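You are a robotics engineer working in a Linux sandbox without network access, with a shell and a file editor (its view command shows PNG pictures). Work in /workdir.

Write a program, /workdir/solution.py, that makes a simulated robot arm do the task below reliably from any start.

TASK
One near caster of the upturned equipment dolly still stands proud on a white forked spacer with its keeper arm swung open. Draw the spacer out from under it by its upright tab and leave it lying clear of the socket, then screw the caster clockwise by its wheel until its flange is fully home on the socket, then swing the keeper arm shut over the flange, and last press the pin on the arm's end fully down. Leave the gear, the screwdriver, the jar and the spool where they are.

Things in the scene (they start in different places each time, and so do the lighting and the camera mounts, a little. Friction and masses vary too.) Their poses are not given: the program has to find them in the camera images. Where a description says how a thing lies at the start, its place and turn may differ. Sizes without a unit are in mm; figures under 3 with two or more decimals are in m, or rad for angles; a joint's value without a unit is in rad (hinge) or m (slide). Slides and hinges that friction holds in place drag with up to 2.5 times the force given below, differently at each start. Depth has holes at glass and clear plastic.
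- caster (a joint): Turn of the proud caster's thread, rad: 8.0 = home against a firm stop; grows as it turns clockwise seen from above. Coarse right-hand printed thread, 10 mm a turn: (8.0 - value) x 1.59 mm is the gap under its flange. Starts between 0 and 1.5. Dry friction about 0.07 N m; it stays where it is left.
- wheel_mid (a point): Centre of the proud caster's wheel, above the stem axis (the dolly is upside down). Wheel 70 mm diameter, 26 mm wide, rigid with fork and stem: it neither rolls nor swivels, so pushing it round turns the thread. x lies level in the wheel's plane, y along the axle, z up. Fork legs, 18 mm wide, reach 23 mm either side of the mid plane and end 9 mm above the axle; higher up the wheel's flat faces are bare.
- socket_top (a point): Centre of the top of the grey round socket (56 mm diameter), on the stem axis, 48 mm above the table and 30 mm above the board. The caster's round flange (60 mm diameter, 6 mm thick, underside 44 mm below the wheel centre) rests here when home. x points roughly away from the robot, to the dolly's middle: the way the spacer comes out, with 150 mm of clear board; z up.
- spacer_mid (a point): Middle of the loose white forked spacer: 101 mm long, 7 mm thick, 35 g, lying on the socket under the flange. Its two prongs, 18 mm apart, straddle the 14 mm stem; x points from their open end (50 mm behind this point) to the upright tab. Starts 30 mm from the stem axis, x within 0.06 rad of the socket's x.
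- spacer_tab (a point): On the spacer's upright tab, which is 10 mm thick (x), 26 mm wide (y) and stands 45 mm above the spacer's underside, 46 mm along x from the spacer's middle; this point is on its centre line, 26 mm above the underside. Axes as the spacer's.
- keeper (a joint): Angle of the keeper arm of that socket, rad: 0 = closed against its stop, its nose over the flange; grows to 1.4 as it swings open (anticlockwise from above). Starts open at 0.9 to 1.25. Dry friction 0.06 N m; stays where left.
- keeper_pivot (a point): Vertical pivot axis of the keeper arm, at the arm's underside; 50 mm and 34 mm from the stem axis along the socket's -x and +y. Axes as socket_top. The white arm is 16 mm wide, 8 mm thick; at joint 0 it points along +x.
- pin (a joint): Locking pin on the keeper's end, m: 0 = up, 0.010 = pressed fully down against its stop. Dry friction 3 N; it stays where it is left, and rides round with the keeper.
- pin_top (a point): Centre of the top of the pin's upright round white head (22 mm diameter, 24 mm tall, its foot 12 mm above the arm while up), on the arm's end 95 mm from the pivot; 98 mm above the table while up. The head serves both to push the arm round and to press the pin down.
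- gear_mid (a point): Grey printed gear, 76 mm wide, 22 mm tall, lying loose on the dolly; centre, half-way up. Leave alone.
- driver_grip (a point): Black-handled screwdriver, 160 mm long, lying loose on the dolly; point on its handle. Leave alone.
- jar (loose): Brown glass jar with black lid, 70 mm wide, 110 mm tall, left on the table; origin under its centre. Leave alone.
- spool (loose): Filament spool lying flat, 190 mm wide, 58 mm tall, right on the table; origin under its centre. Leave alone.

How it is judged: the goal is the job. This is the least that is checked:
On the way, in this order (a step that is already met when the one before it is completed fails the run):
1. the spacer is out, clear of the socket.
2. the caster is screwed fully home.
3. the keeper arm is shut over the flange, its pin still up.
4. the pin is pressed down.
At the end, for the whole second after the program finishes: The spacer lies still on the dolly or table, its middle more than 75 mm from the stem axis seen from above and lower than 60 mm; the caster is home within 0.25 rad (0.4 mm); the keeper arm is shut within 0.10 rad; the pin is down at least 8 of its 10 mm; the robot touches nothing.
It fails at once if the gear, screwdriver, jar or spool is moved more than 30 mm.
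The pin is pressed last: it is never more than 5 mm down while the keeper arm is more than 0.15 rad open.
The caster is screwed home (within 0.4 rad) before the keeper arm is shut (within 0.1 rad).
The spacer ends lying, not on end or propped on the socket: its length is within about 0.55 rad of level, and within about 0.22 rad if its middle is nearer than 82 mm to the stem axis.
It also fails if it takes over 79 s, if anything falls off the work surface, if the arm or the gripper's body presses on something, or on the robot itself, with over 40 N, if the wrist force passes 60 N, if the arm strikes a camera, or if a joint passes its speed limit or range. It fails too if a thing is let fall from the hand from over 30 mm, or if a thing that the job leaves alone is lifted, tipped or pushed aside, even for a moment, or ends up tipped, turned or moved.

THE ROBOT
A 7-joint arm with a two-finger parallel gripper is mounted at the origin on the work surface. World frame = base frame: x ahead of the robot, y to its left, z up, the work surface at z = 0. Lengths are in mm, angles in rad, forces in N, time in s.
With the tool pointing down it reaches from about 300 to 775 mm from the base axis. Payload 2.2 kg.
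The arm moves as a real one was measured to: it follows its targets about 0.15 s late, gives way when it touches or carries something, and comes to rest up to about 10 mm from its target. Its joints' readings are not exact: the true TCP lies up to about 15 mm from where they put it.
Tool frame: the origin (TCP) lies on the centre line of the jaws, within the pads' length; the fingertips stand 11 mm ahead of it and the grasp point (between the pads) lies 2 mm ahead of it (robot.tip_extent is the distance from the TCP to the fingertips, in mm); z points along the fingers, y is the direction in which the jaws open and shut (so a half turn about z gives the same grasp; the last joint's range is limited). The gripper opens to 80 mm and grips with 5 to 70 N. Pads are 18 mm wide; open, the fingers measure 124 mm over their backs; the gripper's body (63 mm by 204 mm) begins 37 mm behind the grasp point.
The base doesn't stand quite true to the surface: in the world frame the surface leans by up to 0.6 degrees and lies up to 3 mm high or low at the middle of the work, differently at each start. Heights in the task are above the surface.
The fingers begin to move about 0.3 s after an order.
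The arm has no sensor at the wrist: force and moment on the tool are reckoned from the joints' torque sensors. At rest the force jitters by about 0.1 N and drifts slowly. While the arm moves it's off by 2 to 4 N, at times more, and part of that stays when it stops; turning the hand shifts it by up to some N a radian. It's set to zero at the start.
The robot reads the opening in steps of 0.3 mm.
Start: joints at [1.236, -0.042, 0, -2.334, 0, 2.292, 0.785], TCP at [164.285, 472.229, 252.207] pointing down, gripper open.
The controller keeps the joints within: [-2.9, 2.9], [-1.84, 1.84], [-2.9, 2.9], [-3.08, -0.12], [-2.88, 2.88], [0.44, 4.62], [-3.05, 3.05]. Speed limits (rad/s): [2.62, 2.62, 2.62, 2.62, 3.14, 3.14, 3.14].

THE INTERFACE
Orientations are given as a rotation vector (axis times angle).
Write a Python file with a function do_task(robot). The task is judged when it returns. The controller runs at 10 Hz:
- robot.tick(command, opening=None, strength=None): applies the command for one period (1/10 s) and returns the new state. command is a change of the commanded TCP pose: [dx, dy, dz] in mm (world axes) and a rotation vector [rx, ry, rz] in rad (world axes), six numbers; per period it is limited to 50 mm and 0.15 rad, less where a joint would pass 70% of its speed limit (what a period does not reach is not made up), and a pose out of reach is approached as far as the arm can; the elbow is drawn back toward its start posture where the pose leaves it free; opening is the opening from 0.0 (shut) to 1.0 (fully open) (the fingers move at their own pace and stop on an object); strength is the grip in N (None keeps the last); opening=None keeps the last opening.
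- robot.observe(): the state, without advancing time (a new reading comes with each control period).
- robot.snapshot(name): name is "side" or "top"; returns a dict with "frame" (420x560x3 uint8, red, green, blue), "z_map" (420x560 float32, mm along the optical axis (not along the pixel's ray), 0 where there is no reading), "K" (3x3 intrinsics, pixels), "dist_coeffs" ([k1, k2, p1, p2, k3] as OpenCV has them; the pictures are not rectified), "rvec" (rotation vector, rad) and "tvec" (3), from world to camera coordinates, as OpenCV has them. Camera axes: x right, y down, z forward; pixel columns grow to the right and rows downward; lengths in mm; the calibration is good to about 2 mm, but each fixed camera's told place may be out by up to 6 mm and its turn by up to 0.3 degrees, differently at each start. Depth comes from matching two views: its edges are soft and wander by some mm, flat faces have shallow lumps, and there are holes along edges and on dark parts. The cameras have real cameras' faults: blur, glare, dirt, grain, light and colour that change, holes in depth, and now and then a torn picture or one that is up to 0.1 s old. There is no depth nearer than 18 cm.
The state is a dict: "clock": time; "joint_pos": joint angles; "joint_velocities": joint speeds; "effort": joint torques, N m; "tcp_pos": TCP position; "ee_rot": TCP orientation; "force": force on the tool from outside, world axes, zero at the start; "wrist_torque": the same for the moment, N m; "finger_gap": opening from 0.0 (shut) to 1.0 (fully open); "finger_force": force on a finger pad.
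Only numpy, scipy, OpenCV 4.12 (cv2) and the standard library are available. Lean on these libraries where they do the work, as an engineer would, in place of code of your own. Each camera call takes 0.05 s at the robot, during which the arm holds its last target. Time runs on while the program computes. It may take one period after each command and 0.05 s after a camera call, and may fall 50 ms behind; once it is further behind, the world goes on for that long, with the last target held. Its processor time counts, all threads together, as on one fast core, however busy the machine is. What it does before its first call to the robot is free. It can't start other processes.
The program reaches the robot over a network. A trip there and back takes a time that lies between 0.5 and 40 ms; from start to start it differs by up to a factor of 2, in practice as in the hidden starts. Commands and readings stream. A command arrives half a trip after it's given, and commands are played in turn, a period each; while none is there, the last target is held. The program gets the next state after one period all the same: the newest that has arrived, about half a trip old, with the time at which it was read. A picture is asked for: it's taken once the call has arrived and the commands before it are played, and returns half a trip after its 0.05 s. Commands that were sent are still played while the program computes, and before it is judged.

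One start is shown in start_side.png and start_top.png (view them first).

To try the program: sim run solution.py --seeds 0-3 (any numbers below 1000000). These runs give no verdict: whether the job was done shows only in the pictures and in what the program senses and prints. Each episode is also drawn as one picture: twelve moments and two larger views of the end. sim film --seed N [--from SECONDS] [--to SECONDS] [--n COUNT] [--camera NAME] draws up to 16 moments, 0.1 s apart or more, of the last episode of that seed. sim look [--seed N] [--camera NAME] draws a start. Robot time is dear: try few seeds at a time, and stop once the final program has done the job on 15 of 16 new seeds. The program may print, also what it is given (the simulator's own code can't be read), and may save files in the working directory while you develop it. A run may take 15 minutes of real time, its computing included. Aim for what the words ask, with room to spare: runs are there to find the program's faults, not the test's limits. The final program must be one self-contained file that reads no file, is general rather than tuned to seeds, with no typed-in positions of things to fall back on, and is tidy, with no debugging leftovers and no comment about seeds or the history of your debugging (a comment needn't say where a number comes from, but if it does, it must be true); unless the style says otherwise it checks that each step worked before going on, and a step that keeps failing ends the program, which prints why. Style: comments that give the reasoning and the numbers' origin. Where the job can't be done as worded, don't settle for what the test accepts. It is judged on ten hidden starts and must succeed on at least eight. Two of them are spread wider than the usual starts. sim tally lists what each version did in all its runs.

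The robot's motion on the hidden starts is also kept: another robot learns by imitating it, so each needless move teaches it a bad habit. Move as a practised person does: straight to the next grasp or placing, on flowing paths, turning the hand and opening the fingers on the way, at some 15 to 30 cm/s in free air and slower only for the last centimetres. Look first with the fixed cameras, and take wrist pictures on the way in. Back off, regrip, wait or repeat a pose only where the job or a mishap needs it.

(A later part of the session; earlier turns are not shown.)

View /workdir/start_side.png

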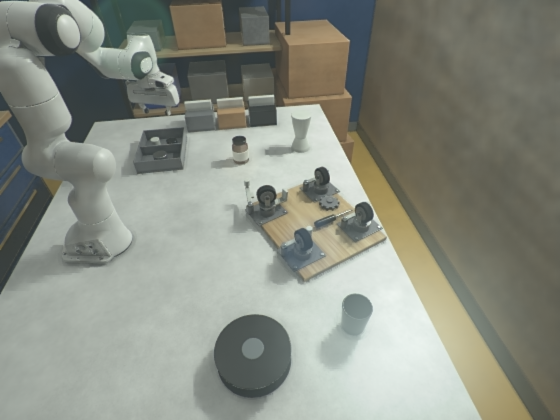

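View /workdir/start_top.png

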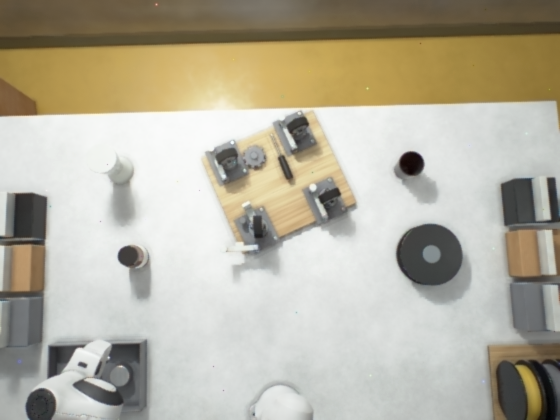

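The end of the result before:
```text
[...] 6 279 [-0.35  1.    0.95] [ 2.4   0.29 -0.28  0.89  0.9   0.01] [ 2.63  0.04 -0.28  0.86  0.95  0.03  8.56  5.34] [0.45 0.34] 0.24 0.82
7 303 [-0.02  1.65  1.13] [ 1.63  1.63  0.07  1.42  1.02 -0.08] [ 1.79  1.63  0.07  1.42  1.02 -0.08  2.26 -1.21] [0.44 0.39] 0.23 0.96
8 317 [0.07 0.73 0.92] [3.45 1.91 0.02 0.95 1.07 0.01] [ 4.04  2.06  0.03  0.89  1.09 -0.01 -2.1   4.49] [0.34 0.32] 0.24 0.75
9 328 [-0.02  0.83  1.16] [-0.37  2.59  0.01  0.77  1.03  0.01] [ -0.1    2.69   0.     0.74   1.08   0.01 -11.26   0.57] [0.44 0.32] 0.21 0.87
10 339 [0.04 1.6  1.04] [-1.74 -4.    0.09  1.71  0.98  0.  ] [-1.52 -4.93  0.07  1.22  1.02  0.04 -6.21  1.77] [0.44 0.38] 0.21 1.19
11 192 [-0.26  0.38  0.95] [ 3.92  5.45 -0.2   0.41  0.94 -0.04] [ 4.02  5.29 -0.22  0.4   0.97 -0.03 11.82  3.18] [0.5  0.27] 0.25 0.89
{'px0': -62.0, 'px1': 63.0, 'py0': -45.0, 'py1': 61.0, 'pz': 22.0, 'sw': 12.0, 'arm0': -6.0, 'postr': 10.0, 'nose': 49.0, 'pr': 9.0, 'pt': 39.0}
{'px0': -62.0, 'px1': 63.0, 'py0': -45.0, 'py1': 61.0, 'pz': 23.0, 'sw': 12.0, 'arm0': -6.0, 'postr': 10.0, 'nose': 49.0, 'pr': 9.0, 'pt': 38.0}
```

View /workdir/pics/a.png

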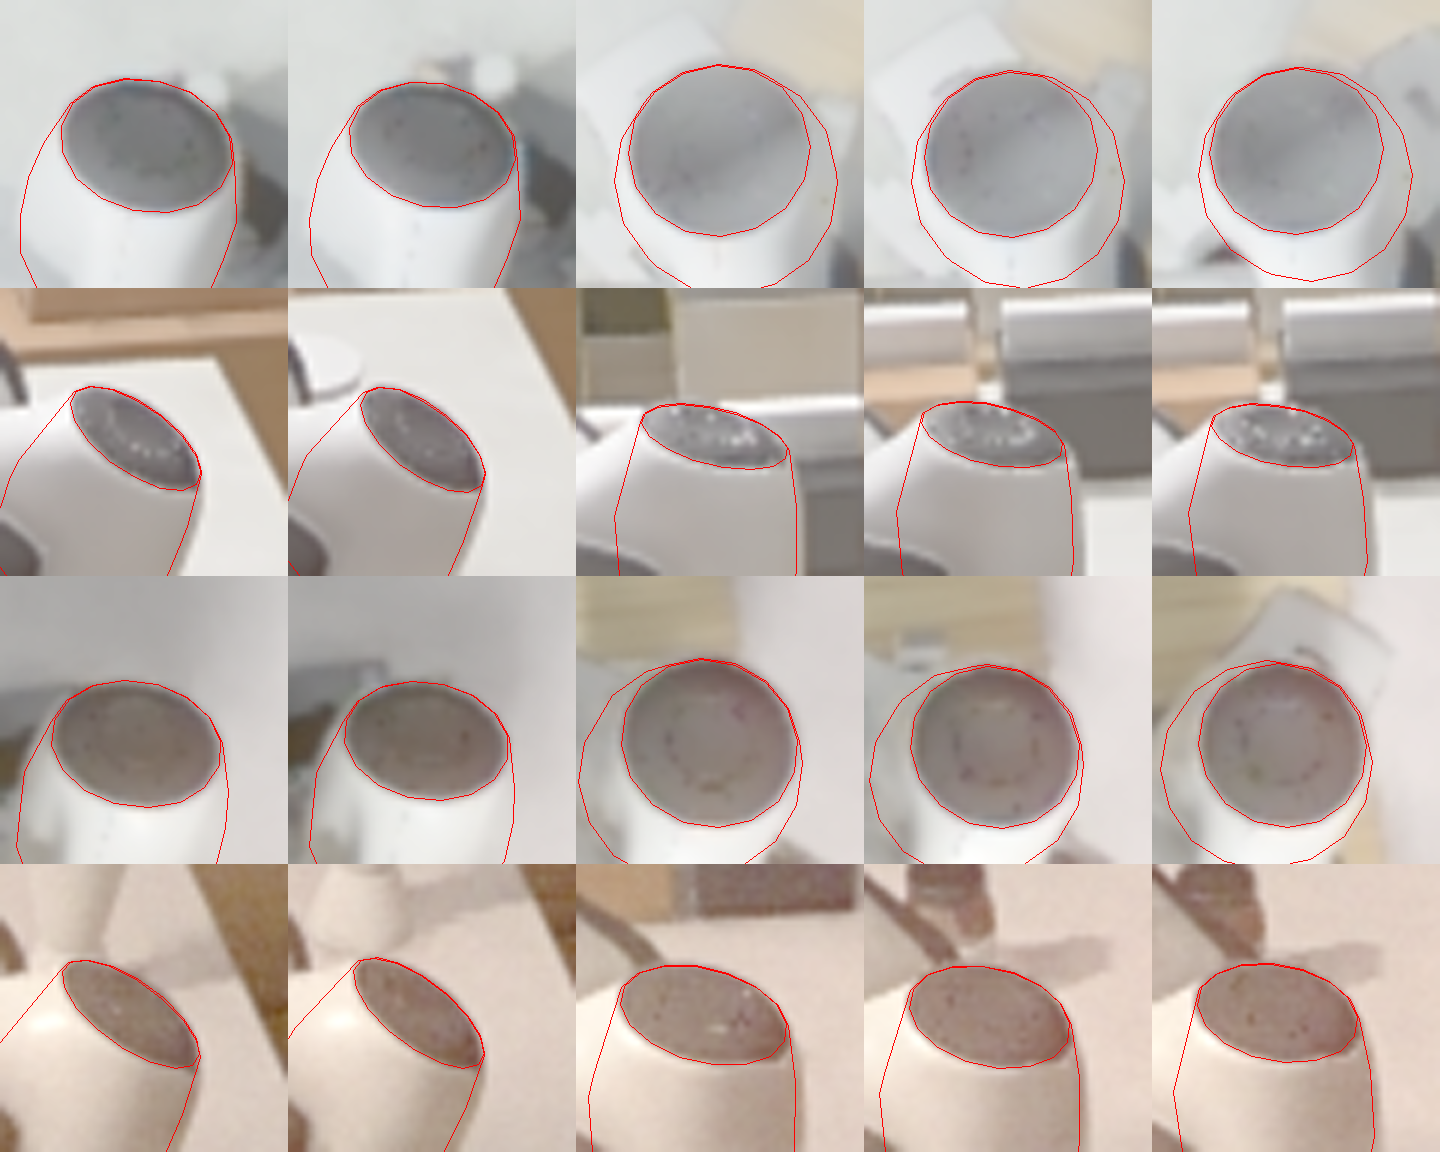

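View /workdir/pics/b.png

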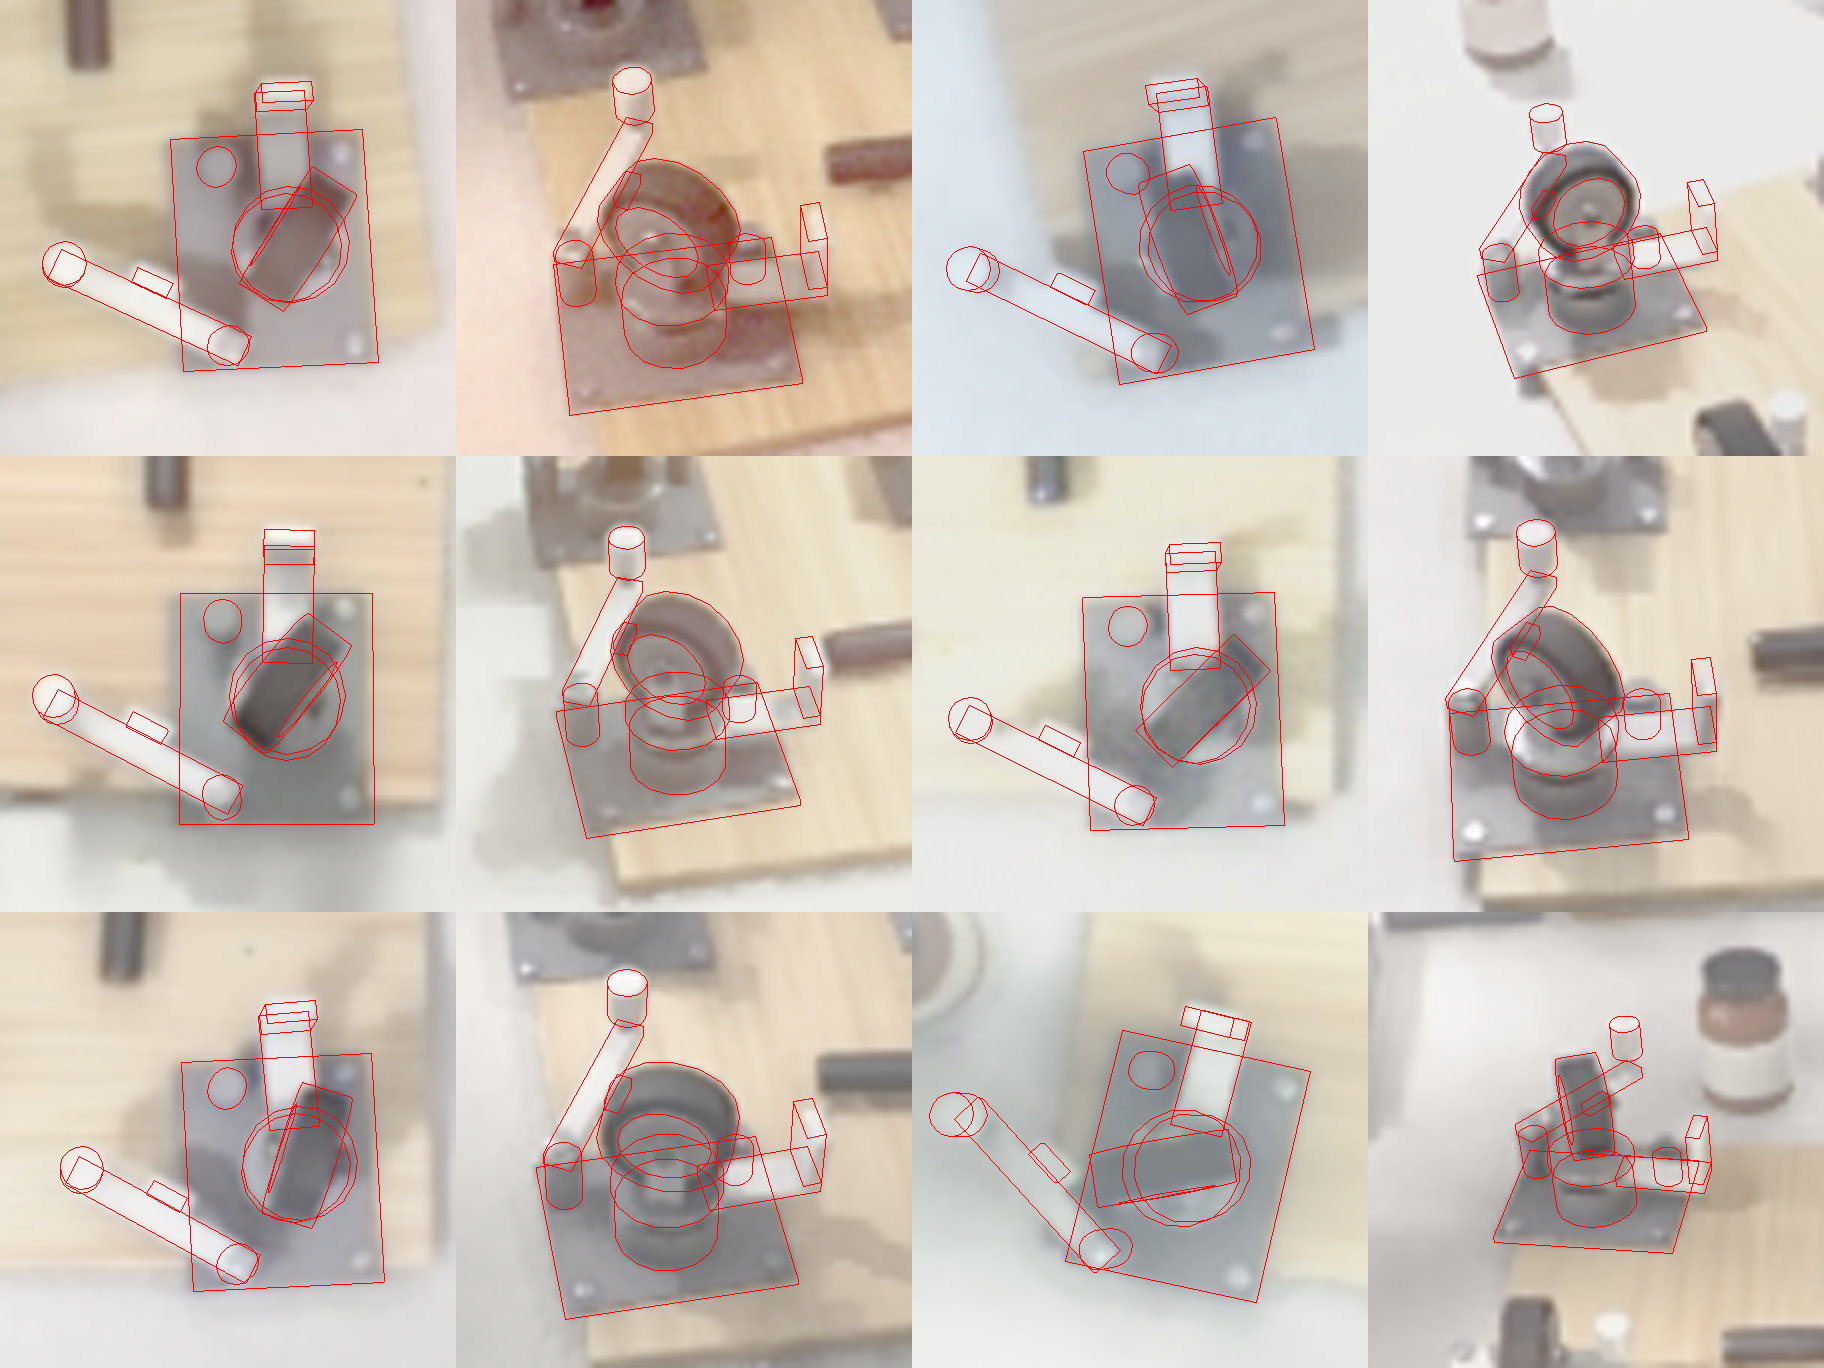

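```bash
cd /workdir; cat > solution.py <<'E'
"""Seat the proud caster of an upturned dolly: spacer out, caster home, keeper shut, pin down.

The two fixed cameras find the caster by fitting a solid model of it to their pictures.  Cameras
and joint readings may disagree by some 20 mm, so the same cameras then find the arm's own wrist
as it hovers over the spacer, and only the difference is used.  While the hand turns the wheel it
feels where the stem axis really is, and the keeper is placed from that.

Lengths are in mm and angles in rad.  The socket frame has its origin on the table under the stem,
x the way the spacer comes out, z up.  Sizes are the task's unless a comment says otherwise.
"""
from dataclasses import dataclass

import cv2
import numpy as np
from scipy import ndimage
from scipy.interpolate import BSpline
from scipy.spatial.transform import Rotation

cv2.setNumThreads(1)        # processor time counts for all threads together

PIVOT = np.array([-50.0, 34.0, 0.0])    # keeper's pivot in the socket frame
KEEPER_LENGTH = 95.0                    # pivot to pin
TAB_RADIUS = 76.0                       # stem to tab: 30 to the spacer's middle, 46 on to the tab
TAB_WIDTH, WHEEL_WIDTH, PIN_WIDTH = 26.0, 26.0, 22.0
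WHEEL_HOME_Z = 92.0                     # wheel centre at home: socket top 48, plus 44
LEAD = 1.59                             # mm the caster sinks per radian
SOCKET_HEIGHT = 30.0                    # above the board
FULL_OPENING = 80.0
WRIST_LIMIT = 2.85                      # joint 7 ends at 3.05; the rest allows for the elbow's drift
UP = np.array([0.0, 0.0, 1.0])


class StepFailed(Exception):
    """A step did not work and trying again has not helped."""


def rot_z(angle):
    c, s = np.cos(angle), np.sin(angle)
    return np.array([[c, -s, 0.0], [s, c, 0.0], [0.0, 0.0, 1.0]])


def wrap(angle):
    return (angle + np.pi) % (2 * np.pi) - np.pi


# ------------------------------------------------------------------------------------- cameras

class Camera:
    """A fixed camera's geometry, with its depth scale set by the table."""

    def __init__(self, robot, name):
        self.robot, self.name = robot, name
        self.look(3)
        shot = self.shot
        self.K, self.distortion, self.t = shot["K"], shot["dist_coeffs"], shot["tvec"]
        self.R = Rotation.from_rotvec(shot["rvec"]).as_matrix()
        self.eye = -self.R.T @ self.t

    def look(self, count):
        """Take new pictures; the median of three outvotes a torn one."""
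        shots = [self.robot.snapshot(self.name) for _ in range(count)]
        self.shot = shots[0]
        self.frames = np.stack([s["frame"] for s in shots])
        depth = np.stack([s["z_map"] for s in shots])
        self.depth = depth.sum(0) / np.maximum((depth > 0).sum(0), 1)

    def survey(self):
        """Fit the table; return each pixel's world point and its height above the table."""
        v, u = np.indices(self.depth.shape, dtype=np.float32)
        flat = cv2.undistortPoints(np.dstack([u, v]).reshape(-1, 1, 2), self.K, self.distortion)
        rays = np.dstack([flat.reshape(*u.shape, 2), np.ones_like(u)]) @ self.R
        nearest = ndimage.distance_transform_edt(self.depth == 0, return_distances=False,
                                                 return_indices=True)
        depth = self.depth[tuple(nearest)][..., None]       # holes take the nearest reading
        p = (self.eye + rays * depth)[::3, ::3].reshape(-1, 3)
        p = p[(p[:, 0] > 200) & (p[:, 0] < 830) & (abs(p[:, 1]) < 450) & (abs(p[:, 2]) < 45)]
        self.middle = p[:, :2].mean(0)
        A = np.c_[p[:, :2] - self.middle, np.ones(len(p))]
        on_table = abs(p[:, 2] - np.median(p[:, 2])) < 12
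        for band in (8, 7, 6, 6):                           # depth scatters by 3 mm on the table
            plane = np.linalg.lstsq(A[on_table], p[on_table, 2], rcond=None)[0]
            on_table = abs(p[:, 2] - A @ plane) < band
        # Depth reads up to 1 % long or short, whereas the table is within 3 mm of z = 0.
        self.slope, self.depth_scale = plane[:2], self.eye[2] / (self.eye[2] - plane[2])
        points = self.eye + rays * depth * self.depth_scale
        return points, points[..., 2] - self.table_z(points)

    def table_z(self, p):
        return (p[..., :2] - self.middle) @ self.slope

    def project(self, p):
        """World points to pixels (cv2.projectPoints without the Jacobian that makes it slow)."""
        q = p @ self.R.T + self.t
        x, y = q[..., 0] / q[..., 2], q[..., 1] / q[..., 2]
        k1, k2, p1, p2, k3 = self.distortion
        r2 = x * x + y * y
        radial = 1 + r2 * (k1 + r2 * (k2 + r2 * k3))
        u = x * radial + 2 * p1 * x * y + p2 * (r2 + 2 * x * x)
        v = y * radial + 2 * p2 * x * y + p1 * (r2 + 2 * y * y)
        return np.stack([u * self.K[0, 0] + self.K[0, 2], v * self.K[1, 1] + self.K[1, 2]], -1)

    def across(self, p):
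        """Two unit vectors square to the line of sight to p: the shifts this camera can see."""
        ray = (p - self.eye) / np.linalg.norm(p - self.eye)
        right = np.cross(self.R[1], ray)
        right /= np.linalg.norm(right)
        return np.stack([right, np.cross(ray, right)])


def high_pass(image):
    """Keep the edges; drop the shading, glare and smudges, which vary slowly."""
    return image - cv2.GaussianBlur(image, (0, 0), 2.0)


class Patch:
    """A square of a picture, compared with a model made of convex parts listed back to front.

    Each part gets whatever flat colour fits best, so the lighting need not be known.
    """

    def __init__(self, camera, centre, half):
        self.camera, self.centre, self.size = camera, centre, 2 * half
        rows, columns = camera.depth.shape
        self.corner = np.clip(np.rint(camera.project(centre)).astype(int) - half, 0,
                              [columns - self.size, rows - self.size])
        u, v = self.corner
        image = np.median(camera.frames[:, v:v + self.size, u:u + self.size], axis=0)
        # The square root gives the black wheel on the grey plate a say beside the white parts.
        self.image = np.sqrt(image / max(np.percentile(image, 95), 1)).astype(np.float32)
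        self.edges = high_pass(self.image)
        v, u = np.indices((self.size, self.size), dtype=np.float32)
        self.grid = np.stack([u, v, np.ones_like(u)])

    def render(self, parts):
        """The high-passed share of each pixel that each part covers, one row per part."""
        layers = np.zeros((len(parts), self.size, self.size), np.float32)
        free = np.ones((self.size, self.size), np.float32)
        pixels = (self.camera.project(np.vstack(parts)) - self.corner).astype(np.float32)
        outlines = np.split(pixels, np.cumsum([len(p) for p in parts])[:-1])
        for layer, outline in zip(layers[::-1], outlines[::-1]):
            hull = cv2.convexHull(outline)[:, 0]
            side = np.roll(hull, -1, 0) - hull
            normal = side[:, ::-1] * np.float32([1, -1]) / (np.hypot(*side.T)[:, None] + 1e-9)
            (u0, v0), (u1, v1) = np.clip([hull.min(0) - 3, hull.max(0) + 4], 0, self.size).astype(int)
            lines = np.c_[normal, -(normal * hull).sum(1)]
            outside = np.tensordot(lines, self.grid[:, v0:v1, u0:u1], 1).max(0)
            cover = free[v0:v1, u0:u1] * (0.5 - 0.5 * np.tanh(outside / 0.9))   # a pixel of blur
            layer[v0:v1, u0:u1] = cover
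            free[v0:v1, u0:u1] -= cover
        return np.stack([high_pass(layer).ravel() for layer in layers])

    @staticmethod
    def colours(layers, overlap):
        """Least-squares colours; the small ridge deals with parts that are hidden."""
        return np.linalg.solve(layers @ layers.T + 0.02 * np.eye(len(layers), dtype=np.float32),
                               overlap)

    def residual(self, parts):
        layers, seen = self.render(parts), self.edges.reshape(-1, 3)
        return (layers.T @ self.colours(layers, layers @ seen) - seen).ravel()

    def explained(self, parts):
        """The share of the patch's edge energy that the model accounts for."""
        return 1 - np.sum(self.residual(parts) ** 2) / np.sum(self.edges ** 2)

    def search(self, parts, reach):
        """The best whole-pixel shift of the model within reach mm, along camera.across()."""
        axes = self.camera.across(self.centre)
        per_mm = self.camera.project(self.centre + axes) - self.camera.project(self.centre)
        n = int(np.ceil(reach * per_mm[0, 0]))
        layers = self.render(parts)
        padded = cv2.split(np.pad(self.edges, ((n, n), (n, n), (0, 0))))
        score = 0
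        for channel in padded:
            overlap = np.stack([cv2.matchTemplate(channel, layer.reshape(self.size, -1),
                                                  cv2.TM_CCORR).ravel() for layer in layers])
            score = score + (overlap * self.colours(layers, overlap)).sum(0)
        dv, du = divmod(np.argmax(score), 2 * n + 1)
        return np.linalg.solve(per_mm.T, [du - n, dv - n])


def refine(residual, start, steps, rounds):
    """Gauss-Newton with steps stretched while they help.

    Unmodelled edges leave most of the residual standing, which makes plain steps too short; the
    fixed number of rounds bounds the time for which the robot stands waiting.
    """
    x, steps = np.array(start, float), np.array(steps)
    r = residual(x)
    for _ in range(rounds):
        J = np.stack([residual(x + d) - r for d in np.diag(steps)])
        move = -np.linalg.solve(J @ J.T + 1e-6 * np.eye(len(x)), J @ r) * steps
        best = 0
        for stretch in (1, 2, 4):
            trial = residual(x + stretch * move)
            if trial @ trial >= r @ r:
                break
            best, r = stretch, trial
        if not best:
            break
        x += best * move
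    return x


# -------------------------------------------------------------------------------------- models

RING = np.array([[np.cos(a), np.sin(a)] for a in np.arange(16) * np.pi / 8])


def box(x0, x1, y0, y1, z0, z1):
    return np.array([[x, y, z] for x in (x0, x1) for y in (y0, y1) for z in (z0, z1)], float)


def drum(x, y, radius, *heights):
    return np.vstack([np.c_[RING * radius + [x, y], np.full(len(RING), z)] for z in heights])


def caster_model(eye, origin, yaw, wheel, keeper, spacer):
    """The proud caster's parts in the world, back to front as seen from eye.

    The plate, the posts, the keeper's nose and the hub were sized from pictures.  wheel is the
    angle from the socket's x to the axle.  The seated casters show that it is zero at home, so
    with 6.5 to 8 rad to go it starts at 0.22 to 1.72, a full turn and that much short of home.
    """
    gap = (2 * np.pi + wheel) * LEAD
    W, K, S, Y = rot_z(wheel).T, rot_z(keeper).T, rot_z(spacer).T, rot_z(yaw).T

    def disc(radius, *offsets):
        return drum(0, WHEEL_HOME_Z + gap, radius, *offsets)[:, [2, 0, 1]] @ W

    near_face = np.copysign(13, (eye - origin) @ (W[0] @ Y))
    parts = [
        box(-62, 62, -45, 61, 18, 22),                  # mounting plate
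        drum(0, 0, 28, 22, 48),                         # socket
        drum(45, 34, 9, 22, 39),                        # post under the shut pin
        drum(0, 0, 10, 22, 54) + PIVOT,                 # pivot post
        box(20, 81, -12, 12, 48, 55) @ S,               # spacer
        box(-6, 100, -8, 8, 54, 62) @ K + PIVOT,        # keeper arm
        box(39, 59, -16, -8, 54, 62) @ K + PIVOT,       # its nose
        drum(0, 0, 30, 48 + gap, 54 + gap),             # flange
        drum(95, 0, 11, 74, 98) @ K + PIVOT,            # pin head
        drum(95, 0, 11, 98) @ K + PIVOT,                # its top, which is lit differently
        box(71, 81, -13, 13, 55, 93) @ S,               # tab
        box(71, 81, -13, 13, 93, 93) @ S,               # its top
        disc(35, -13, 13),                              # tyre
        disc(24, near_face),                            # hub
    ]
    return [part @ Y + origin for part in parts]


def wrist_model(state):
    """The white wrist and the dark cap on top of it, where the joint readings put them.

    Sized from pictures: the cap is 34 mm in radius, tilted 0.22 rad away from the elbow, and its
    centre is 272 mm behind the TCP and 6 mm off the tool's axis.  It does not turn with joint 7.
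    """
    frame = (Rotation.from_rotvec(state["ee_rot"]).as_matrix()
             @ rot_z(np.pi / 4 - state["joint_pos"][6]) @ np.diag([1, -1, -1]))
    tilt, centre = Rotation.from_rotvec([0, 0.22, 0]), [6, 0, 272]
    cap = tilt.apply(np.vstack([drum(0, 0, 34.2, 0), drum(0, 0, 17, 3)])) + centre
    wrist = np.vstack([tilt.apply(drum(0, 0, 35.2, -1)) + centre, drum(0, 0, 43, 200, 235)])
    return [part @ frame.T + state["tcp_pos"] for part in (wrist, cap)]


# ---------------------------------------------------------------------------------- perception

@dataclass
class Site:
    """The proud caster.  origin is the socket frame's, in the arm's own coordinates."""
    origin: np.ndarray
    yaw: float
    wheel: float
    keeper: float
    spacer: float
    seen_top: np.ndarray        # the origin as each camera has it
    seen_side: np.ndarray

    def point(self, x, y, z):
        return self.origin + rot_z(self.yaw) @ [x, y, z]


def rough_site(top):
    """From depth: the wheel that has a tab and an open keeper beside it.

    Returns the origin, the socket's yaw and the keeper's angle, good to some mm and 0.15 rad.
    """
    points, height = top.survey()
    labels, _ = ndimage.label((height > 100) & (points[..., 0] > 200))
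    yaw, keeper = (a.ravel() for a in np.meshgrid(np.arange(-1.4, 1.4, 0.03),
                                                  np.arange(0.8, 1.41, 0.03)))
    socket_turn, keeper_turn = np.exp(1j * yaw), np.exp(1j * keeper)

    def height_at(origin, local, z):
        flat = socket_turn * local      # points in a level plane are complex numbers here
        pixels = top.project(origin + np.c_[flat.real, flat.imag, np.full(len(flat), z)])
        return ndimage.map_coordinates(height, pixels.T[::-1], order=1, mode="nearest")

    def ridge(origin, local, sideways, z):
        """How far a spot stands up, to at most z, over its flanks or the 18 mm board."""
        flanks = np.maximum(*(height_at(origin, local + s, z) for s in (sideways, -sideways)))
        return np.minimum(height_at(origin, local, z), z) - np.maximum(flanks, 18)

    found = []
    for label, window in enumerate(ndimage.find_objects(labels), 1):
        blob = labels[window] == label
        heights = height[window][blob]
        # A wheel tops out at 127 to 140 mm and covers some 100 to 200 pixels above 100 mm.
        if not (40 < len(heights) < 400 and 115 < np.percentile(heights, 95) < 155):
            continue
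        origin = np.average(points[window][blob], axis=0, weights=heights - 95)
        origin[2] = top.table_z(origin)
        pivot = complex(*PIVOT[:2])
        score = 2 * ridge(origin, TAB_RADIUS, 30j, 85) + np.minimum(height_at(origin, pivot, 62), 62)
        for along, z in ((25, 62), (50, 62), (70, 62), (KEEPER_LENGTH, 98)):
            score += ridge(origin, pivot + along * keeper_turn, 27j * keeper_turn, z)
        best = np.argmax(score)
        found.append((score[best], origin, yaw[best], keeper[best]))
    return max(found, key=lambda f: f[0])[1:] if found else None


def fit_site(top, side, origin, yaw, keeper):
    """Fit the model to both colour pictures: shared angles, but a shift for each camera."""
    middle = origin + rot_z(yaw) @ [10, 30, 60]
    top_patch, side_patch = Patch(top, middle, 38), Patch(side, middle, 38)
    side_axes = side.across(middle)

    # x = yaw, wheel, keeper, spacer; level shift for the top camera; shift for the side camera
    def top_model(x):
        return caster_model(top.eye, origin + [x[4], x[5], 0], *x[:4])

    def side_model(x):
        return caster_model(side.eye, origin + x[6:] @ side_axes, *x[:4])

    def from_top(x):
        return top_patch.residual(top_model(x))

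    def from_both(x):
        return np.r_[from_top(x), side_patch.residual(side_model(x))]

    def best_wheel(residual, x):
        trials = [np.r_[x[0], wheel, x[2:]] for wheel in np.arange(0.2, 1.8, 0.15)]
        return min(trials, key=lambda t: np.sum(residual(t) ** 2))

    steps = [0.01, 0.02, 0.01, 0.01, 0.5, 0.5, 0.5, 0.5]
    x = refine(from_top, best_wheel(from_top, [yaw, 0, keeper, 0, 0, 0]), steps[:6], 5)
    x = np.r_[x, side_patch.search(side_model(np.r_[x, 0, 0]), 28)]
    x = refine(from_both, best_wheel(from_both, x), steps, 6)
    # A true fit explains about 0.4 of the top patch's edges; the angles must be near their ranges.
    if top_patch.explained(top_model(x)) < 0.15 or not (0.7 < x[2] < 1.5 and -0.2 < x[1] < 2.1):
        return None
    seen = origin + [x[4], x[5], 0]
    return Site(seen.copy(), x[0], x[1], x[2], np.clip(x[3], -0.06, 0.06),
                seen, origin + x[6:] @ side_axes)


def find_site(top, side):
    for attempt in range(3):
        if attempt:
            top.look(3)
            side.look(3)
        rough = rough_site(top)
        site = rough and fit_site(top, side, *rough)
        if site:
            return site
    raise StepFailed("no caster with a spacer and an open keeper is to be seen")


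def wrist_shift(camera, parts, expected):
    """How far from expected the camera sees the wrist, along camera.across()."""
    centre = parts[-1].mean(0) + expected
    patch, axes = Patch(camera, centre, 26), camera.across(centre)

    def model(shift):
        return [part + expected + shift @ axes for part in parts]

    start = patch.search(model(np.zeros(2)), 26)
    return axes, refine(lambda shift: patch.residual(model(shift)), start, [0.5, 0.5], 4)


def hand_error(robot, top, side, site):
    """Where the wrist is seen, less where the joints put it, in the top camera's coordinates."""
    for count in (1, 3):
        top.look(count)
        side.look(count)
        parts = wrist_model(robot.observe())
        top_axes, top_shift = wrist_shift(top, parts, np.zeros(3))
        # The side camera's own error is known from where it saw the caster.
        side_axes, side_shift = wrist_shift(side, parts, site.seen_side - site.seen_top)
        cap = parts[-1].mean(0) + top_shift @ top_axes
        u, v = np.rint(top.project(cap)).astype(int)
        depth = top.depth[v - 5:v + 6, u - 5:u + 6]
        # Rows of a least-squares problem, each divided by its expected error in mm.
        rows = [(top_axes, top_shift, 1.5), (np.eye(3), np.zeros(3), 15.0)]
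        if np.count_nonzero(depth) > 10:
            # The domed middle of the cap stands 3 mm above the model's mean.
            expected = top.R[2] @ (parts[-1].mean(0) + 3 * UP) + top.t[2]
            rows.append((top.R[2:], [np.median(depth[depth > 0]) * top.depth_scale - expected], 4.0))

        def solve(rows):
            return np.linalg.lstsq(np.vstack([a / sigma for a, _, sigma in rows]),
                                   np.hstack([np.divide(b, sigma) for _, b, sigma in rows]),
                                   rcond=None)[0]

        error = solve(rows + [(side_axes, side_shift, 3.0)])
        if np.linalg.norm(side_axes @ error - side_shift) < 7:
            return error
    return solve(rows)      # the side camera has the shelves behind the cap: trust the top one


# -------------------------------------------------------------------------------------- motion

def orientation(pose):
    return Rotation.from_euler("ZYX", [pose[3], pose[4], np.pi])


def hand_pose(position, heading, lean=0.0):
    """x, y, z; the heading of the tool's x (square to the jaws); the hand's lean towards it."""
    return np.r_[position, heading, lean]


def raised(pose, height):
    return pose + [0, 0, height, 0, 0]


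class Arm:
    """Plays smooth paths, and trims out the few mm by which friction holds the arm off them."""

    def __init__(self, robot):
        self.robot, self.state = robot, robot.observe()
        tool_x = Rotation.from_rotvec(self.state["ee_rot"]).as_matrix()[:, 0]
        self.pose = hand_pose(self.state["tcp_pos"], np.arctan2(tool_x[1], tool_x[0]))
        self.recent = [self.pose] * 3       # the last poses asked for
        self.sent = self.pose               # the last target, trim included
        self.trim = np.zeros(5)
        self.opening, self.strength = FULL_OPENING, 20.0

    @property
    def position(self):
        return self.state["tcp_pos"]

    @property
    def heading(self):
        tool_x = Rotation.from_rotvec(self.state["ee_rot"]).as_matrix()[:, 0]
        return self.pose[3] + wrap(np.arctan2(tool_x[1], tool_x[0]) - self.pose[3])

    @property
    def gap(self):
        return self.state["finger_gap"] * FULL_OPENING

    @property
    def lag(self):
        """What the arm lacks of the pose asked for 0.15 s ago, its normal delay."""
        due = (self.recent[0] + self.recent[1]) / 2
        return np.r_[due[:3] - self.position, due[3] - self.heading, 0]

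    def wrist_angle(self, position, heading):
        """Joint 7 at another pose: it follows the arm's swing, and turns against the heading."""
        swing = np.arctan2(position[1], position[0]) - np.arctan2(self.position[1], self.position[0])
        return self.state["joint_pos"][6] + swing - (heading - self.heading)

    def headings(self, position, heading):
        """The half turns of a grasp that joint 7 can reach, in rising order."""
        options = heading + np.pi * np.arange(-4, 5)
        return options[abs(self.wrist_angle(position, options)) < WRIST_LIMIT]

    def step(self, pose, steer=(0, 0, 0)):
        """One period.  steer flags the world axes that are free, and so may be trimmed."""
        target = pose + self.trim
        turn = (orientation(target) * orientation(self.sent).inv()).as_rotvec()
        self.state = self.robot.tick(np.r_[target[:3] - self.sent[:3], turn],
                                     self.opening / FULL_OPENING, self.strength)
        self.pose, self.sent, self.recent = pose, target, self.recent[1:] + [pose]
        # Along a quick move the lag tells of the delay rather than of friction: leave that out.
        error, travel = self.lag[:3], self.recent[1][:3] - self.recent[0][:3]
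        error = error - travel * (error @ travel) / (travel @ travel + 3.0 ** 2)
        self.trim[:3] = np.clip(self.trim[:3] + 0.25 * error * steer, -12, 12)

    def hold(self, periods, steer=(0, 0, 0)):
        for _ in range(periods):
            self.step(self.pose, steer)

    def timed(self, path, speed, spin, end_speed=0.0):
        """Sample a dense path once a period: ramp up, ease through bends, brake gently."""
        moves = np.diff(path, axis=0) / [speed, speed, speed, spin, spin, ]
        length = np.linalg.norm(moves, axis=1) + 1e-9       # in seconds at full pace
        tangent = moves / length[:, None]
        bend = np.linalg.norm(np.diff(tangent, axis=0), axis=1) / length[1:]
        pace = np.r_[0, np.minimum(1, np.sqrt(2.5 / (bend + 1e-9))), end_speed]
        for i in range(1, len(pace)):                       # full pace in 0.4 s
            pace[i] = min(pace[i], np.sqrt(pace[i - 1] ** 2 + 2 * length[i - 1] / 0.4))
        for i in reversed(range(len(pace) - 1)):            # to rest in 0.7 s
            pace[i] = min(pace[i], np.sqrt(pace[i + 1] ** 2 + 2 * length[i] / 0.7))
        times = np.r_[0, np.cumsum(2 * length / (pace[1:] + pace[:-1]))]
        ticks = np.linspace(0, times[-1], int(np.ceil(times[-1] * 10)) + 1)[1:]
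        return np.stack([np.interp(ticks, times, column) for column in path.T], axis=1)

    def glide(self, *corners, speed=270.0, spin=1.4, steer=(1, 1, 1)):
        """Move to the last pose along a quadratic B-spline that rounds off the others."""
        points = np.array([self.pose, *corners])
        degree = min(2, len(corners))
        knots = np.r_[[0] * degree, np.linspace(0, 1, len(points) - degree + 1), [1] * degree]
        for pose in self.timed(BSpline(knots, points, degree)(np.linspace(0, 1, 200)), speed, spin):
            self.step(pose, steer)

    def grip(self, strength):
        """Shut the fingers and return the gap at which they stop."""
        self.opening, self.strength = 0.0, strength
        self.hold(3, steer=(1, 1, 1))       # the fingers' 0.3 s delay lets the arm settle
        for _ in range(15):
            self.hold(1)
            if self.state["finger_force"] > 0.6 * strength or self.gap < 3:
                break
        self.hold(1)
        return self.gap

    def release(self, opening):
        """Open, taking the load off meanwhile so that the hand does not spring when it is free."""
        held, self.opening = self.gap, opening
        relaxed = hand_pose(self.position, self.heading, self.pose[4])
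        for share in (1 / 2, 1):
            self.trim *= 1 - share
            self.step(self.pose + share * (relaxed - self.pose))
        for _ in range(12):
            if self.gap > held + 6:
                return
            self.hold(1)
        raise StepFailed("the fingers do not open")


# ------------------------------------------------------------------------------------- the job

def wheel_grasp(arm, site):
    """The first grasp of the wheel, wound as far anticlockwise as joint 7 allows."""
    heading = arm.headings(site.origin, site.yaw + site.wheel + np.pi / 2)[-1]
    return wheel_pose(site, heading, 2 * np.pi + site.wheel)


def wheel_pose(site, heading, to_go):
    """The TCP 26 mm over the axle: the fingertips end 6 mm above the fork's legs."""
    return hand_pose(site.point(0, 0, WHEEL_HOME_Z + 26 + to_go * LEAD), heading)


def take_tab(arm, site, top, side):
    """Grip the tab by its edges: the hand's narrow side then passes 10 mm from the wheel."""
    def tab(outwards):
        # At 85 mm the pads cover the tab's top 19 mm; 1 mm outwards is for the wheel's sake.
        return site.point(*rot_z(site.spacer) @ [TAB_RADIUS + 1 + outwards, 0, 85])

    wheel_heading = wheel_grasp(arm, site)[3]
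    heading = min(arm.headings(tab(0), site.yaw + site.spacer),
                  key=lambda h: abs(h - arm.heading) + abs(h - wheel_heading))
    # Until the hand's error is known, it stays clear of the wheel by more than that error.
    hover = raised(hand_pose(tab(6), heading), 50)
    arm.opening = 56.0
    arm.glide(raised(hover + 0.12 * (arm.pose - hover), 70), hover)
    arm.hold(2, steer=(1, 1, 1))
    site.origin = site.seen_top - hand_error(arm.robot, top, side, site)

    for outwards in (0, 10, -8):    # a miss can only be along the spacer, the pads' narrow way
        grasp = hand_pose(tab(outwards), heading)
        arm.glide(raised(grasp, 30), grasp, speed=150)
        if abs(arm.grip(30) - TAB_WIDTH) < 4:
            return
        print(f"the fingers shut to {arm.gap:.0f} mm instead of on the tab; trying again")
        arm.release(56)
        arm.glide(raised(grasp, 35), speed=150)
    raise StepFailed("could not grip the spacer's tab")


def draw_spacer(arm, site):
    """Slide the spacer level until its prongs are past the flange, then lay it on the board."""
    out = np.r_[rot_z(site.yaw + site.spacer)[:, 0], 0, 0]
    start = raised(hand_pose(arm.position, arm.pose[3]), 1)     # 3 mm are free under the flange
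    # The prongs end 20 mm beyond the stem and must pass the 30 mm flange: 50 mm, and 8 to spare.
    # 76 mm puts the spacer's middle 106 mm from the stem; less will do at the arm's full reach.
    pull = np.clip(76 - (np.hypot(*(start + 76 * out)[:2]) - 780), 64, 76)
    laid = raised(start + pull * out, -SOCKET_HEIGHT - 1)
    arm.glide(start + 10 * out, start + 48 * out, start + pull * out, laid, speed=130)
    arm.hold(2, steer=(1, 1, 1))
    drawn, sunk = (arm.position - start[:3]) @ out[:3], start[2] - arm.position[2]
    if abs(arm.gap - TAB_WIDTH) > 4:
        raise StepFailed("the spacer slipped from the fingers")
    if drawn < 56 or sunk < SOCKET_HEIGHT - 12:
        raise StepFailed(f"the spacer is stuck: drawn {drawn:.0f} mm, lowered {sunk:.0f} mm")
    arm.release(42)                 # no wider: the screwdriver lies some 50 mm to one side


def stem_axis(track):
    """A hand that grips off centre circles the stem; return that circle's centre."""
    x, y, heading = np.array(track).T
    centre = np.linalg.lstsq(np.c_[np.ones(len(x)), np.exp(1j * heading)], x + 1j * y,
                             rcond=None)[0][0]
    return centre.real, centre.imag


def turn_wheel(arm, site, home, end, end_speed):
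    """Turn clockwise to the heading end, sinking with the thread, and feel the stem's place."""
    path = np.linspace(arm.pose, wheel_pose(site, end, end - home), 60)
    track = []
    for pose in arm.timed(path, 100.0, 1.4, end_speed):
        arm.step(pose)
        track.append([*arm.position[:2], arm.heading])
        if arm.lag[3] < -0.3:
            raise StepFailed(f"the caster jams {arm.heading - home:.1f} rad short of home")
    if track[0][2] - track[-1][2] > 2:      # a shorter arc does not fix its centre well
        site.origin[:2] = stem_axis(track)


def tighten(arm, home):
    """Creep on until the torque on joint 7 shows the stop; thread friction is under 0.2 N m."""
    running = []
    while arm.pose[3] > home - 0.6:
        arm.step(arm.pose - [0, 0, 0.035 * LEAD, 0.035, 0])
        running.append(arm.state["effort"][6])
        if len(running) > 3 and running[-1] > np.median(running[:3]) + 0.7:
            return
    raise StepFailed("the caster turns on without meeting its stop")


def screw_home(arm, site):
    grasp = wheel_grasp(arm, site)
    home = grasp[3] - 2 * np.pi - site.wheel        # the hand's heading at home, with this grasp
    # Straight up off the tab first: the hand's long side must be above the wheels before it turns.
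    above = raised(grasp, 45)
    rise = hand_pose(np.r_[arm.pose[:2], above[2] - 10], arm.pose[3])
    arm.opening = 70.0
    arm.glide(rise, above, grasp)
    for _ in range(4):
        # A low grasp takes the fork's legs, 46 mm across, which turns the caster just as well.
        if not WHEEL_WIDTH - 4 < arm.grip(70) < 50:
            raise StepFailed(f"the fingers shut to {arm.gap:.0f} mm instead of on the wheel")
        last = arm.heading - (WRIST_LIMIT - arm.state["joint_pos"][6])
        if last < home:
            turn_wheel(arm, site, home, home + 0.25, end_speed=0.25)
            tighten(arm, home)
            if abs(arm.heading - home) > 0.3:
                raise StepFailed(f"the caster stops {arm.heading - home:.2f} rad from home")
            arm.release(56)
            return
        # Joint 7 runs out: stop (leaving a worthwhile last stroke) and take the wheel again half
        # a turn back, hopping so that the open fingers clear the tyre's ends.
        end = max(last, home + 1.3)
        turn_wheel(arm, site, home, end, end_speed=0.0)
        arm.release(FULL_OPENING)
        home += np.pi
        again = wheel_pose(site, end + np.pi, end + np.pi - home)
        arm.glide(raised(again - [0, 0, 0, np.pi - 0.3, 0], 20),
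                  raised(again - [0, 0, 0, 0.3, 0], 20), again)
    raise StepFailed("the caster is not home after four strokes")


def shut_keeper(arm, site):
    """Take the pin's head, jaws along its path, and carry it round to the keeper's stop."""
    def pin(angle):
        return site.point(*PIVOT + rot_z(angle) @ [KEEPER_LENGTH, 0, 91])   # pads on its top 18 mm

    options = [h - site.keeper for h in arm.headings(pin(site.keeper), site.yaw + site.keeper)]
    shut = min((h for h in options if abs(arm.wrist_angle(pin(0), h)) < WRIST_LIMIT),
               key=lambda h: abs(h + site.keeper - arm.heading))
    # Upright, the hand's body would come down on the wheel's edge: lean it away from the pivot.
    lean = 0.2 * np.cos(shut - site.yaw)

    def at(angle):
        return hand_pose(pin(angle), shut + angle, lean)

    def angle_reached():
        x, y, _ = (arm.position - site.point(*PIVOT)) @ rot_z(site.yaw)
        return np.arctan2(y, x)

    grasp = at(site.keeper)
    arm.glide(raised(arm.pose, 50), raised(grasp, 70), grasp)
    if abs(arm.grip(30) - PIN_WIDTH) > 4:
        raise StepFailed(f"the fingers shut to {arm.gap:.0f} mm instead of on the pin's head")
    # A slight upward pull keeps the pin against its top stop, since 3 N would push it down.
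    top = arm.position[2]
    arm.trim[2] += 4
    for pose in arm.timed(np.array([at(a) for a in np.linspace(site.keeper, 0, 60)]),
                          130.0, 1.4, end_speed=0.2):
        arm.step(pose)
        arm.trim[2] += 0.5 * max(0.0, top - 0.5 - arm.position[2])
    reached = []
    for angle in np.arange(-0.025, -0.3, -0.025):
        arm.step(at(angle))
        reached.append(angle_reached())
        if reached[-1] - angle > 0.11 and len(reached) > 2 and reached[-3] - reached[-1] < 0.01:
            break       # the target is 10 mm ahead and the hand no longer follows
    else:
        raise StepFailed("the keeper swings on without meeting its stop")
    if abs(reached[-1]) > 0.12 or abs(arm.gap - PIN_WIDTH) > 4:
        raise StepFailed(f"the keeper is not shut: the hand stops at {reached[-1]:.2f} rad")
    return top


def press_pin(arm, top):
    """Still holding the head, press until the hand has sunk by the pin's stroke and stalls."""
    arm.strength = 60.0
    depths = []
    for _ in range(12):             # the arm gives about 1 mm a newton: at most some 30 N
        arm.step(raised(arm.pose, -3.5))
        depths.append(top - arm.position[2])
        if len(depths) > 2 and depths[-1] > 8.5 and depths[-1] - depths[-3] < 0.7:
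            break
    if depths[-1] < 8.5:
        raise StepFailed(f"the pin goes down only {depths[-1]:.1f} mm")
    arm.release(50)
    arm.glide(raised(arm.pose, 70))


def do_task(robot):
    arm = Arm(robot)
    top, side = Camera(robot, "top"), Camera(robot, "side")
    try:
        site = find_site(top, side)
        take_tab(arm, site, top, side)
        draw_spacer(arm, site)
        screw_home(arm, site)
        press_pin(arm, shut_keeper(arm, site))
    except StepFailed as reason:
        print("Stopped:", reason)
        return
    print("Done: spacer out, caster home, keeper shut, pin down.")
E
cat > dbg_tail.py <<'E'

import pickle as _pk, os as _os
_L={'log':[],'marks':[],'shots':[]}
def _wrap(name):
    f=globals()[name]
    def g(*a,**k):
        _L['marks'].append((name,len(_L['log'])))
        r=f(*a,**k)
        if name=='find_site': _L['site']=dict(vars(r)); _L['site']['origin']=r.origin.copy(); _L['S']=r; print('site',r.origin.round(0),np.round([r.yaw,r.wheel,r.keeper,r.spacer],2))
        if name=='hand_error': _L['err']=r; print('hand_error',r.round(1))
        if name=='stem_axis': print('felt - expected',(np.array(r)-(_L['S'].seen_top-_L['err'])[:2]).round(1))
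        return r
    globals()[name]=g
for _n in 'find_site hand_error take_tab draw_spacer screw_home turn_wheel tighten stem_axis shut_keeper press_pin'.split(): _wrap(_n)
_st=Arm.step
def _step(self,pose,*a,**k):
    _st(self,pose,*a,**k); _L['log'].append((pose.copy(),self.trim.copy(),self.lag,self.heading,self.state))
Arm.step=_step
_lk=Camera.look
def _look(self,c):
    _lk(self,c); _L['shots'].append((self.name,self.frames,self.depth,{k:v for k,v in self.shot.items() if k not in('frame','z_map')},self.robot.observe()))
Camera.look=_look
_do=do_task
def do_task(robot):
    try: _do(robot)
    finally:
        _L.pop('S',None)
        _L['end']=[robot.snapshot(n) for n in('side','side','side','top')]
        o=_L['site']['origin'] if 'site' in _L else [0,0]
        nm='r_%d_%d'%(round(o[0]),round(o[1]))
        _pk.dump(_L,open('/workdir/data/%s.pkl'%nm,'wb')); print(nm)
E
cat > off.py <<'E'
import pickle,time,numpy as np
from solution import *
np.set_printoptions(precision=2,suppress=True,linewidth=220)
class Fake:
    def __init__(s,d): s.d=d;s.i=0
    def snapshot(s,n): s.i+=1;return s.d[n][s.i%len(s.d[n])]
    def observe(s): return s.d['state']
for f in [f'c{k}' for k in range(12)]+['e0','e1']:
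    d=pickle.load(open(f'data/{f}.pkl','rb'));r=Fake(d);t=time.process_time()
    top,side=Camera(r,'top'),Camera(r,'side');s=find_site(top,side)
    print(f,s.origin,np.array([s.yaw,s.wheel,s.keeper,s.spacer]),s.seen_side-s.seen_top,round(time.process_time()-t,2))
    for h in d.get('hov',[]):
        r.d=h;t=time.process_time();i=r.i;print('   ',hand_error(r,top,side,s),r.i-i,round(time.process_time()-t,2))
E
OMP_NUM_THREADS=1 python3 off.py
```

```text
c0 [505.5   30.37   0.08] [-0.44  1.05  1.26  0.03] [-6.76 -1.26  0.61] 1.11
c1 [487.32 -21.75   0.04] [0.64 0.63 1.1  0.06] [ 7.19 -8.29 -5.86] 1.36
c2 [ 460.21 -183.64   -0.19] [-0.42  0.78  1.09  0.06] [ 2.19  0.48 -3.88] 1.15
c3 [597.66 109.54   1.14] [-0.03  0.25  1.06 -0.  ] [ 0.34 -0.42  4.02] 0.98
c4 [ 508.95 -167.7     0.12] [0.06 0.96 1.09 0.01] [-1.94 -1.9  -3.07] 0.86
c5 [490.76 144.36   1.21] [ 0.16  1.71  0.96 -0.02] [-3.32  1.07  2.28] 0.73
c6 [464.6  207.82   0.37] [-0.27  0.84  0.94  0.03] [6.16 3.75 4.43] 0.74
c7 [467.1  -99.51   0.55] [ 0.07  1.41  1.02 -0.06] [ 0.41 -2.72 -0.92] 0.75
c8 [615.45 -47.38   0.7 ] [ 0.03  0.89  1.08 -0.01] [-5.48  1.33  3.24] 1.06
c9 [ 506.78 -118.66    0.59] [0.   0.73 1.09 0.04] [-11.01  -0.27  -0.75] 0.84
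c10 [ 597.42 -170.23   -2.09] [0.08 1.21 1.02 0.04] [-4.53  7.02  0.95] 0.98
c11 [394.   294.16  -1.05] [-0.21  0.39  0.96 -0.02] [ 7.79 -1.41  2.38] 0.81
e0 [505.5   30.37   0.08] [-0.44  1.05  1.26  0.03] [-6.76 -1.2   0.56] 1.26
    [2.3  0.78 0.16] 2 0.07
    [2.02 0.99 0.39] 2 0.07
    [0.17 1.61 1.63] 2 0.06
    [-0.98  0.94  2.85] 2 0.06
    [-1.13  1.27  2.28] 2 0.06
e1 [ 508.96 -167.7     0.07] [0.06 0.96 1.09 0.01] [-1.94 -1.91 -3.01] 0.79
    [-4.66  3.8  -2.08] 2 0.06
    [-5.04  4.31 -2.08] 2 0.06
    [-7.25  4.86  1.05] 2 0.06
    [-7.88  5.05  1.02] 2 0.07
    [-7.9   5.5  -0.51] 2 0.06
```

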